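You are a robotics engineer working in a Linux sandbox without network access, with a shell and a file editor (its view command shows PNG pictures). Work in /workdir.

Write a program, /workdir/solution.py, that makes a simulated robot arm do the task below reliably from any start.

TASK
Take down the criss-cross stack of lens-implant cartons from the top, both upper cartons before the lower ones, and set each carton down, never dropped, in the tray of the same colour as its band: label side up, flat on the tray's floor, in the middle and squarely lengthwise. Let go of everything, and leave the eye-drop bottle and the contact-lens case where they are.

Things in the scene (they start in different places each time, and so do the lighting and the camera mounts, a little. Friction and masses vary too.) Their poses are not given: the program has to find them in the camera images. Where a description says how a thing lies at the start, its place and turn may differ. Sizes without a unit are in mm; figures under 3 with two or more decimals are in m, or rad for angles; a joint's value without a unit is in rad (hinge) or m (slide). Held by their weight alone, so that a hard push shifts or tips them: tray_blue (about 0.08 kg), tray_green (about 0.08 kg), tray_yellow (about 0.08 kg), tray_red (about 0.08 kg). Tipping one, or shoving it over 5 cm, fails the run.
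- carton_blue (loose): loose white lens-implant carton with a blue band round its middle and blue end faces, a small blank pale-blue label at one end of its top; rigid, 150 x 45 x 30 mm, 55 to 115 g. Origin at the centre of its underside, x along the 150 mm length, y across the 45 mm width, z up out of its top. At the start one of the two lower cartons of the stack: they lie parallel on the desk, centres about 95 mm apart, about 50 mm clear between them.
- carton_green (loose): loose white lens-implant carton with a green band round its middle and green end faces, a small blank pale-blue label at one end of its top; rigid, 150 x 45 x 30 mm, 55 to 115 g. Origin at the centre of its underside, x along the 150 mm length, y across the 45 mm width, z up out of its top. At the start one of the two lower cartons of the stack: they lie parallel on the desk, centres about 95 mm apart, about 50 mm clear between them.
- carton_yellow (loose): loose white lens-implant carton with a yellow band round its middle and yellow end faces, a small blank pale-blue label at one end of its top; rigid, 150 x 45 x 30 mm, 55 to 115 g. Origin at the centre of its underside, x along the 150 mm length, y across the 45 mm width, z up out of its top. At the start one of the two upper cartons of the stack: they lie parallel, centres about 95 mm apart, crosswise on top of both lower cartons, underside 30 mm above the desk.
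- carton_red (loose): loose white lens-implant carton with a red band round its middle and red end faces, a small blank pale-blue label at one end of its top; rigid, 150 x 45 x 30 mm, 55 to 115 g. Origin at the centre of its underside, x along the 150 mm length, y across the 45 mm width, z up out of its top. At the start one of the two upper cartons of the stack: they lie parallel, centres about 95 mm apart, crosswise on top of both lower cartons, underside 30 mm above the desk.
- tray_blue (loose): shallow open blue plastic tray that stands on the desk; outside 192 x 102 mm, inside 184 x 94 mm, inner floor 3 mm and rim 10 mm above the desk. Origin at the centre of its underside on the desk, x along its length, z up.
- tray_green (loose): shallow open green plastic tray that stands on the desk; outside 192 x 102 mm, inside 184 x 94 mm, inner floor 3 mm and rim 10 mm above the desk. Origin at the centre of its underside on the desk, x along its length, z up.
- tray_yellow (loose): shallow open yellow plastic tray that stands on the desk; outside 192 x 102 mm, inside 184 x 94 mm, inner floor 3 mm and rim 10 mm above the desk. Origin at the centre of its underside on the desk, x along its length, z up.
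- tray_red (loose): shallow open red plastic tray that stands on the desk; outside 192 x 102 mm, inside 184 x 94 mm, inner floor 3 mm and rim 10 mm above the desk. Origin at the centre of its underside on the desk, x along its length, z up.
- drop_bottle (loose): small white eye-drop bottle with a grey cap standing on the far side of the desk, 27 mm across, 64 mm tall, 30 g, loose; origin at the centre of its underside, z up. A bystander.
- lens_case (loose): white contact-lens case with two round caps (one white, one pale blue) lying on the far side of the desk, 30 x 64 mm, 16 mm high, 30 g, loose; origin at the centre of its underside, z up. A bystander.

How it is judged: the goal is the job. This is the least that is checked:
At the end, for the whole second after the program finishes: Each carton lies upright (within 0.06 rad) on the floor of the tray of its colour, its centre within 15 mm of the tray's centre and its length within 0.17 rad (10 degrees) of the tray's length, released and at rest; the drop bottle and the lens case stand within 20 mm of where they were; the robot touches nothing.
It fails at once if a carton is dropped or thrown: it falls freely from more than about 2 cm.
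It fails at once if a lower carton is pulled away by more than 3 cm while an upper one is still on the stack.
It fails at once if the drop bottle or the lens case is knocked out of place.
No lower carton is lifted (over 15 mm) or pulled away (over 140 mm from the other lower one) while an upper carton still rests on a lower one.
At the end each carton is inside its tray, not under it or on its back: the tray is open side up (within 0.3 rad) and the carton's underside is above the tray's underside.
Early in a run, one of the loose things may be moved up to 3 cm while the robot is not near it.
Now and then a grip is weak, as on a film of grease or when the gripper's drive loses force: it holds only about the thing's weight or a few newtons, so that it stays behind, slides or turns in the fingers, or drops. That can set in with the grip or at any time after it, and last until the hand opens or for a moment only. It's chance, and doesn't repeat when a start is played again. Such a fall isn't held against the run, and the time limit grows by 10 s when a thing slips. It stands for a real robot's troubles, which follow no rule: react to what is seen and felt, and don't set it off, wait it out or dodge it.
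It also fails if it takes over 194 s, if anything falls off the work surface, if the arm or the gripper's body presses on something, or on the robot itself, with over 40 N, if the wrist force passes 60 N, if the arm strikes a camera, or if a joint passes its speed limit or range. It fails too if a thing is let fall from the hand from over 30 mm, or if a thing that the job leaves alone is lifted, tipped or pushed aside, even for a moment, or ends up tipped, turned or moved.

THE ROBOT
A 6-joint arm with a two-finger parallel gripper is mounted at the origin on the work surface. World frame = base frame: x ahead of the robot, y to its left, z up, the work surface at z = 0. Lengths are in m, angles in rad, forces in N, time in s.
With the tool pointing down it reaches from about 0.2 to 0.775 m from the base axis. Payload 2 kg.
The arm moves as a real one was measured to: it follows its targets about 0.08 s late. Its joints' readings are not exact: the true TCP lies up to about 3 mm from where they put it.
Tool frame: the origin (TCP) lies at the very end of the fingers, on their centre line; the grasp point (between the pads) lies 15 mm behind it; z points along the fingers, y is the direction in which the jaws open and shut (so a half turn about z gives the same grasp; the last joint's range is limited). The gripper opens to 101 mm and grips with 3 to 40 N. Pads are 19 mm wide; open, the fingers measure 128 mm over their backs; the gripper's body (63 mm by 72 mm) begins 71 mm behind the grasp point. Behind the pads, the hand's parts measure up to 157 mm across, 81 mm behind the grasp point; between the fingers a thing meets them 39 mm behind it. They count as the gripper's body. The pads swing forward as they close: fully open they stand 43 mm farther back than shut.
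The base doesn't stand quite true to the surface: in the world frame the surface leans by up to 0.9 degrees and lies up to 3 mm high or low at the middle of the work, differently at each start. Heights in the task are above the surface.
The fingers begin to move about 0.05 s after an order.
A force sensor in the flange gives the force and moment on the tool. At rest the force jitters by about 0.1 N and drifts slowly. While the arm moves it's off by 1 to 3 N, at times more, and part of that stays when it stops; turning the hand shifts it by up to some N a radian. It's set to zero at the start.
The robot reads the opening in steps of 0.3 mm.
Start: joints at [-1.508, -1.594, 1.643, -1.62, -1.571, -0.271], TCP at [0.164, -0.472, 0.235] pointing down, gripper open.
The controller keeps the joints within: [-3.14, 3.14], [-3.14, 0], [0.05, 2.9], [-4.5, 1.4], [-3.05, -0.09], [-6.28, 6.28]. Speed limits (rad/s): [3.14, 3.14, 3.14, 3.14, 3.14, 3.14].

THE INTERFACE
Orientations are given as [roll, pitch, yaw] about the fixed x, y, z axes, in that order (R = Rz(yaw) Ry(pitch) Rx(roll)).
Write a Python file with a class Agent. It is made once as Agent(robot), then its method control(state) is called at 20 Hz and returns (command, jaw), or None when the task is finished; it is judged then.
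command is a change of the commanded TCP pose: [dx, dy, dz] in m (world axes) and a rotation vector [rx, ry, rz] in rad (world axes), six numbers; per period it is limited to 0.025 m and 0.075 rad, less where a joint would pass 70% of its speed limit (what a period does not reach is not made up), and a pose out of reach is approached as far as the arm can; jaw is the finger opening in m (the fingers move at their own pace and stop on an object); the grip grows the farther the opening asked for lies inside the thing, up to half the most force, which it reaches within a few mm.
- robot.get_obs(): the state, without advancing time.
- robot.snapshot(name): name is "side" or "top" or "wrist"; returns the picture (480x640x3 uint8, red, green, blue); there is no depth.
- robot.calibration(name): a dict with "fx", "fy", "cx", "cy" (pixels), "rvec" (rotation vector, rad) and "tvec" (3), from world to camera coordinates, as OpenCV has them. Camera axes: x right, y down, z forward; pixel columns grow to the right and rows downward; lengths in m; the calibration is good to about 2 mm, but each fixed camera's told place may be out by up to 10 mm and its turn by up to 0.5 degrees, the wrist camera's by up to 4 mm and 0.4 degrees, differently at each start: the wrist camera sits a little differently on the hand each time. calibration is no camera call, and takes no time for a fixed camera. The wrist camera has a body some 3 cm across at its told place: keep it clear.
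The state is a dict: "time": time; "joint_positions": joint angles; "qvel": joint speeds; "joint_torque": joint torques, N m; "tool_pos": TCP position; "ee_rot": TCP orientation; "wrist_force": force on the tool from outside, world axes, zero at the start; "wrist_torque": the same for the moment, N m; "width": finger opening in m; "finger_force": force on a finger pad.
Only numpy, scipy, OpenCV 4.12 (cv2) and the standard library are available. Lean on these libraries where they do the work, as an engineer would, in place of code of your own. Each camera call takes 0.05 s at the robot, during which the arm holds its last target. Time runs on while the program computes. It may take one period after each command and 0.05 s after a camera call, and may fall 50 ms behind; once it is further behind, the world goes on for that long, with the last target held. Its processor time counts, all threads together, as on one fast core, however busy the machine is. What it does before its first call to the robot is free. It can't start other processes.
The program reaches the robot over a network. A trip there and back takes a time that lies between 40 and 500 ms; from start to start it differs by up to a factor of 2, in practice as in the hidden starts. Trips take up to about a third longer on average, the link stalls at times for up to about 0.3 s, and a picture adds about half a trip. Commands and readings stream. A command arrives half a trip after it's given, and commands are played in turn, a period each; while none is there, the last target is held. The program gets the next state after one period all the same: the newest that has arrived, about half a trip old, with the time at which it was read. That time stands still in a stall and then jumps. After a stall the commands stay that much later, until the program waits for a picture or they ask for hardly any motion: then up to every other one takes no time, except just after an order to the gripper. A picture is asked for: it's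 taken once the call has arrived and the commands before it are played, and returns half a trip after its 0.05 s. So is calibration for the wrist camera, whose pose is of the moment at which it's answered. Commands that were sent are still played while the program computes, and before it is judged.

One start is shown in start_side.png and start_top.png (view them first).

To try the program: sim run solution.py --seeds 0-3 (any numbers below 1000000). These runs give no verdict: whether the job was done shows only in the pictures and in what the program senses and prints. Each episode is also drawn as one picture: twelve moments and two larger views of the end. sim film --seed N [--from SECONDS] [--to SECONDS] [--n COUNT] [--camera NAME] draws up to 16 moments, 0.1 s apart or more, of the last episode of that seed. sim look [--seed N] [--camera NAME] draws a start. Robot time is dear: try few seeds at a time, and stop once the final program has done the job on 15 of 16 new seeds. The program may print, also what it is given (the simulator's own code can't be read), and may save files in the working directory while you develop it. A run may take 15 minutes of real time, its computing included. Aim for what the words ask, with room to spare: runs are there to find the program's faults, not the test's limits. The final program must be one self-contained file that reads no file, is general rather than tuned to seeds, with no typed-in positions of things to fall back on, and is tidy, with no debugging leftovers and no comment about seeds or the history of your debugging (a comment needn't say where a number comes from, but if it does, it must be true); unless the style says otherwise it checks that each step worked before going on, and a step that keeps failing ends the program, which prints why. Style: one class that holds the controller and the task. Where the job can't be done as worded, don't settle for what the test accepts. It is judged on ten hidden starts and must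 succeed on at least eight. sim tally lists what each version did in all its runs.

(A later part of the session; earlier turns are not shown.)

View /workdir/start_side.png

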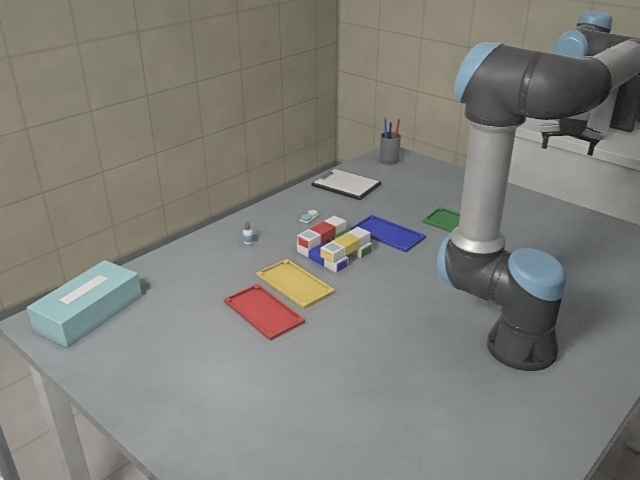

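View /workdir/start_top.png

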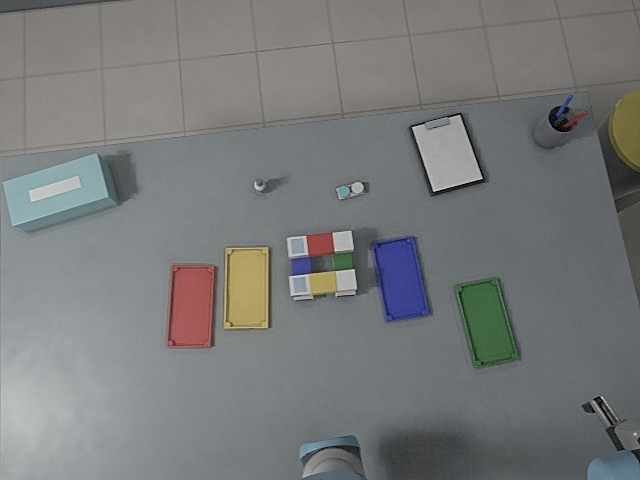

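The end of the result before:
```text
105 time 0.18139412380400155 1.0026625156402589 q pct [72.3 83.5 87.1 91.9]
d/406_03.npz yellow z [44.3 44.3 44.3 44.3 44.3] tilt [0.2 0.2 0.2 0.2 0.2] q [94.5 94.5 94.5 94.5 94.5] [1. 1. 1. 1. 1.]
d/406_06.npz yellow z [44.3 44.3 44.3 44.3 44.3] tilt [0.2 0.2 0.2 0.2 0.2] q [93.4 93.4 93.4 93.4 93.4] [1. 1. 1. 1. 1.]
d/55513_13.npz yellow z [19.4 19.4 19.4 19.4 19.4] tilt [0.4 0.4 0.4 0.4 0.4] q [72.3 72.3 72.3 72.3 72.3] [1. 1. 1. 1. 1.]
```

```bash
cd /workdir; cat > dbg_tail.py <<'E'

np.set_printoptions(precision=1, suppress=True, linewidth=200)
Base = Agent
class Agent(Base):
    def __init__(s, robot):
        super().__init__(robot)
        s.tag = '%d' % (abs(s.lens['top']['tvec'][0] * 1e6) % 100000); s.n = 0; s.log = []; print('tag', s.tag)
    def control(s, st):
        s.log.append([st['time'], *st['tool_pos'], s.target[2, 3], *st['wrist_force'], st['width'], st['finger_force'], s.jaw])
        r = super().control(st)
        if r is None: np.save(f'd/{s.tag}_log.npy', s.log)
        return r
    def analyse(s, image, lens, pose):
        v = Base.analyse(image, lens, pose)
        s.n += 1; np.savez(f'd/{s.tag}_{s.n:02d}.npz', image=image, K=v.K, pose=pose, tool=s.tool_pose())
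        return v
    def d(s, t): return f"#{s.n} {t.colour} {t.size[1]*1e3:.0f} lab={t.label_end} q={t.quality:.2f} at {t.pose[:3,3]*1e3} rpy={np.degrees(Rotation.from_matrix(t.pose[:3,:3]).as_euler('xyz'))}"
    def identify(s, t):
        ok = super().identify(t)
        if VERBOSE or not ok or t.quality < .8: s.say(f"   id {ok} " + s.d(t))
        return ok
    def track(s, t, spread, in_hand=False, needed=.5):
        ok = super().track(t, spread, in_hand, needed)
        if (in_hand or t.size is TRAY) and (VERBOSE > 1 or t.quality < .75): s.say(f"   tr {ok} " + s.d(t))
        return ok
    def survey(s):
        yield from super().survey()
        if s.n > 3: s.say('   survey ' + str([(1e3*(np.linalg.inv(s.trays[c].pose)@s.cartons[c].pose)[:2,3]).round().tolist() for c in UPPER+LOWER]))
    def label_tint(s, c, y, z):
        r = super().label_tint(c, y, z)
        if y: print('    side tint', y, round(r, 3))
        return r
    def touch_down(s, c, gap, doubt=.004):
        z = s.target[2, 3] - gap; i = len(s.log)
        yield from super().touch_down(c, gap, doubt)
        L = np.array(s.log[i:]); s.say(f"   touch at {1e3*(s.target[2,3]-z):.1f} mm, {L[-1,0]-L[0,0]:.1f} s, grip {c.grip[:3,3]*1e3} ff {L[-1,9]:.1f}")
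E
cat > inj.py <<'E'
Dbg = Agent
class Agent(Dbg):
    def place(s, c, tray):
        s.cnt = getattr(s, 'cnt', {}); first = c.colour not in s.cnt; s.cnt[c.colour] = 1
        k = PLAN[len(s.cnt) - 1] if first else None
        if k is None:
            s.last = tray
            return (yield from super().place(c, tray))
        s.say('INJECT ' + k); desk = s.underside(c) - .012 - (.03 if c.colour in UPPER else 0)
        if k == 'rim': P = tray.pose @ s.offset(.01, .038, SEAT + .010)
        if k == 'cross': P = tray.pose @ s.offset(-.06, 0, SEAT + .011, rz=.6)
        if k == 'lean': P = s.last.pose @ s.offset(0, -.052*np.sign(s.last.pose[1,3]), SEAT + .034, rz=1.4)
        if k.startswith('side'):
            c.pose = s.offset(.33, .0, 0, rx=1.17 * (1 if k == 'side+' else -1)); P = s.raised(c.pose, desk + .017 - s.underside(c))
        T = P @ np.linalg.inv(c.grip)
        yield from s.move(s.raised(s.target, .07)); yield from s.move(s.raised(T, .07)); yield from s.move(T, speed=.05)
        yield from s.settle(); s.jaw = .052; yield from s.settle()
        return 'INJECTED'
E
(echo "PLAN=['rim','lean','cross',None]"; cat inj.py) > i1.py; sh mk.sh 1 i1.py; sim run dbg.py --seeds 12 | cut -c1-160
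(echo "PLAN=['side+',None,'side-',None]"; cat inj.py) > i2.py; sh mk.sh 1 i2.py; sim run dbg.py --seeds 13 | cut -c1-160
```

```text
seed 12: ran (150.68 s, 7.27 s of it while the program computed)
  peaks (forces smoothed over 0.04 s; joint_speed as a share of its limit): {'wrist_N': 37.35, 'joint_speed': 0.6}
  printed:
    tag 5376
    [   8.2 s]    id True #4 red 45 lab=-1.0 q=0.90 at [540.6   7.1  43.9] rpy=[  0.   -0.3 -50. ]
    [  11.6 s] INJECT rim
    [  17.2 s] red: INJECTED
    [  22.3 s]    survey [[9.0, 258.0], [12.0, 30.0], [-239.0, 140.0], [-121.0, 399.0]]
    [  27.2 s]    tr True #7 red 102 lab=0 q=0.71 at [435.1 491.5  -0.9] rpy=[ 0.  -0.2 -1.2]
    [  28.2 s]    id True #8 red 45 lab=-1.0 q=0.89 at [445.8 526.3  18.3] rpy=[12.  -0.4 -1.3]
    [  31.8 s]    tr True #9 red 45 lab=-1.0 q=0.51 at [446.4 525.6  30.2] rpy=[ 0.  -1.3 -1.1]
    [  33.3 s]    tr True #10 red 45 lab=-1.0 q=0.51 at [434.8 491.5  92. ] rpy=[ 0.  -0.2 -1. ]
    [  34.3 s]    tr True #11 red 45 lab=-1.0 q=0.51 at [435.2 492.3  30. ] rpy=[ 0.  -0.1 -0.9]
    [  38.1 s]    touch at 5.2 mm, 3.5 s, grip [  0.7   0.7 -10.4] ff 15.5
    [  42.9 s]    id True #12 red 45 lab=-1.0 q=0.91 at [435.  495.8  13.3] rpy=[-0.  -0.3 -0.9]
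    [  42.9 s] red: -0.7 mm along, 3.0 mm across and 0.3 deg off the middle of its tray
    [  48.0 s]    id True #14 yellow 45 lab=-1.0 q=0.92 at [468.4 -56.1  43.5] rpy=[  0.   -0.2 -49.9]
    [  51.4 s] INJECT lean
    [  57.6 s] yellow: INJECTED
    [  62.2 s]    survey [[-22.0, 746.0], [58.0, -52.0], [-239.0, 138.0], [123.0, -398.0]]
    [  68.0 s]    id True #18 yellow 45 lab=-1.0 q=0.86 at [433.8 437.2  34.7] rpy=[  2.1 -14.9  78.3]
    [  72.0 s]    tr True #19 yellow 45 lab=-1.0 q=0.66 at [434.1 437.7  45.4] rpy=[  0.  -14.4  78.2]
    [  75.9 s]    tr True #20 yellow 45 lab=-1.0 q=0.69 at [ 463.7 -309.4   97. ] rpy=[-0.1  1.3  0.2]
    [  77.1 s]    tr True #21 yellow 45 lab=-1.0 q=0.69 at [ 394.4 -311.2   99.5] rpy=[-0.1 -3.3  0.2]
    [  77.1 s]    tr False #21 yellow 102 lab=0 q=0.45 at [ 393.9 -310.7    4.5] rpy=[-0.1 -0.2  0.3]
    [  77.9 s]    tr True #22 yellow 45 lab=-1.0 q=0.69 at [ 408.5 -309.8   95.5] rpy=[-0.1  2.8  0.2]
    [  77.9 s]    tr False #22 yellow 102 lab=0 q=0.69 at [ 409.9 -310.7    4.6] rpy=[-0.1 -0.2  0.3]
    [  79.1 s]    tr True #23 yellow 45 lab=-1.0 q=0.69 at [ 425.9 -310.6   35.8] rpy=[-0.1 -0.7  0.2]
    [  79.1 s]    tr False #23 yellow 102 lab=0 q=0.41 at [ 425.9 -310.6    4.6] rpy=[-0.1 -0.2  0.3]
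    [  79.9 s]    tr True #24 yellow 45 lab=-1.0 q=0.69 at [ 428.7 -310.5   35.6] rpy=[-0.1 -0.2  0.2]
    [  79.9 s]    tr False #24 yellow 102 lab=0 q=0.41 at [ 428.9 -310.6    4.6] rpy=[-0.1 -0.2  0.3]
    [  80.6 s]    tr True #25 yellow 45 lab=-1.0 q=0.69 at [ 431.8 -310.5   35.6] rpy=[-0.1 -0.3  0.2]
    [  80.6 s]    tr False #25 yellow 102 lab=0 q=0.41 at [ 431.9 -310.6    4.7] rpy=[-0.1 -0.2  0.3]
    [  84.4 s]    touch at 6.2 mm, 3.4 s, grip [50.  -0.  -8.5] ff 23.4
    [  89.4 s]    id True #26 yellow 45 lab=-1.0 q=0.82 at [ 436.3 -310.5   24.5] rpy=[-0.   1.   0.3]
    [  89.4 s] yellow: -27.7 mm along, 0.5 mm across and -0.4 deg off the middle of its tray
    [  97.4 s]    touch at 1.0 mm, 1.9 s, grip [-0.7 -0.4 -7.9] ff 20.1
    [  99.7 s]    id True #30 yellow 45 lab=-1.0 q=0.84 at [ 464.2 -310.5   19.6] rpy=[-0.   0.1  0.7]
    [  99.7 s] yellow: 0.2 mm along, 0.0 mm across and 0.1 deg off the middle of its tray
    [ 103.8 s]    id True #32 blue 45 lab=1.0 q=0.96 at [472.6  12.3  13.1] rpy=[ 0.  -0.1 42. ]
    [ 107.0 s] INJECT cross
    [ 111.5 s] blue: INJECTED
    [ 114.7 s]    survey [[1.0, 6.0], [-1.0, -1.0], [-61.0, 2.0], [-121.0, 398.0]]
    [ 119.5 s]    id True #36 blue 45 lab=1.0 q=0.93 at [ 636.  -141.7   26.6] rpy=[-0.  -0.2 28.4]
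    [ 127.0 s]    touch at 2.3 mm, 1.4 s, grip [  0.9  -0.2 -11.1] ff 19.8
    [ 129.3 s]    id True #40 blue 45 lab=1.0 q=0.94 at [ 696.7 -147.4   21.4] rpy=[ 0.  -0.5 -6.3]
    [ 129.3 s] blue: -0.1 mm along, 0.3 mm across and -0.2 deg off the middle of its tray
    [ 134.1 s]    id True #42 green 45 lab=1.0 q=0.93 at [536.1 -61.5  14. ] rpy=[-0.   0.1 43.5]
    [ 142.8 s]    touch at 1.8 mm, 1.6 s, grip [  0.9  -0.3 -11.3] ff 19.9
    [ 145.1 s]    id True #46 green 45 lab=1.0 q=0.92 at [467.  350.7  14.2] rpy=[ 0.  -0.4 -7.2]
    [ 145.1 s] green: -0.4 mm along, -0.1 mm across and -0.2 deg off the middle of its tray
    [ 149.0 s]    survey [[1.0, -1.0], [-1.0, -1.0], [-3.0, 3.0], [1.0, -1.0]]
    [ 149.0 s] done: every carton lies in its tray
seed 12 drawn, picture: /workdir/pics/film_14_12.png
1 run
seed 13: ran (100.35 s, 2.4 s of it while the program computed)
  peaks (forces smoothed over 0.04 s; joint_speed as a share of its limit): {'wrist_N': 8.35, 'joint_speed': 0.68}
  printed:
    tag 21838
    [   5.1 s]    id True #4 red 45 lab=-1.0 q=0.96 at [663.8 -53.1  44.2] rpy=[ 0.   0.3 -5.7]
    [   8.3 s] INJECT side+
    [  13.2 s] red: INJECTED
    [  16.1 s]    survey [[108.0, 248.0], [-155.0, 408.0], [222.0, -210.0], [284.0, -346.0]]
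    [  20.7 s]    id True #8 red 45 lab=-1.0 q=0.95 at [333.1  17.7  15.5] rpy=[ 0.   0.2 -2.4]
    [  29.8 s]    touch at 1.2 mm, 1.8 s, grip [-0.7 -0.3 -9.9] ff 20.0
    [  32.1 s]    id True #12 red 45 lab=-1.0 q=0.94 at [ 481.7 -391.8   17.3] rpy=[ 0.   0.2 -1.9]
    [  32.1 s] red: 0.4 mm along, -0.2 mm across and -0.0 deg off the middle of its tray
    [  35.1 s]    id True #14 yellow 45 lab=-1.0 q=0.93 at [674.2  42.6  44.7] rpy=[-0.   0.3 -8.8]
    [  43.1 s]    touch at 1.5 mm, 1.6 s, grip [-0.6 -0.3 -9.5] ff 20.8
    [  45.4 s]    id True #18 yellow 45 lab=-1.0 q=0.85 at [ 596.2 -207.3   16.9] rpy=[-0.   0.3  5.1]
    [  45.4 s] yellow: 0.3 mm along, -0.3 mm across and 0.0 deg off the middle of its tray
    [  51.0 s]    id True #20 green 45 lab=1.0 q=0.97 at [622.4   5.9  13.9] rpy=[ 0.  -0.2 85.6]
    [  54.2 s] INJECT side-
    [  59.9 s] green: INJECTED
    [  63.0 s]    survey [[1.0, 5.0], [1.0, 2.0], [221.0, -209.0], [1.0, 412.0]]
    [  69.6 s]    id True #24 green 45 lab=1.0 q=0.98 at [330.5 -17.8  15.4] rpy=[0.1 0.1 0.2]
    [  78.2 s]    touch at 1.6 mm, 1.6 s, grip [ -0.6  -0.2 -10.1] ff 20.0
    [  80.5 s]    id True #28 green 45 lab=1.0 q=0.90 at [397.5 388.2  20.8] rpy=[ 0.1 -0.  -9. ]
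    [  80.5 s] green: 0.5 mm along, -0.1 mm across and -0.1 deg off the middle of its tray
    [  84.1 s]    id True #30 blue 45 lab=1.0 q=0.98 at [716.9  -6.7  13.5] rpy=[ 0.1 -0.1 83.9]
    [  92.8 s]    touch at 1.8 mm, 1.6 s, grip [ -0.2  -0.1 -10.7] ff 20.5
    [  95.1 s]    id True #34 blue 45 lab=1.0 q=0.92 at [510.9 217.8  19.6] rpy=[ 0.1 -0.1 -4.6]
    [  95.1 s] blue: 0.4 mm along, 0.0 mm across and -0.2 deg off the middle of its tray
    [  98.7 s]    survey [[1.0, 5.0], [1.0, 2.0], [-0.0, -1.0], [-2.0, 2.0]]
    [  98.7 s] done: every carton lies in its tray
seed 13 drawn, picture: /workdir/pics/film_15_13.png
1 run
```

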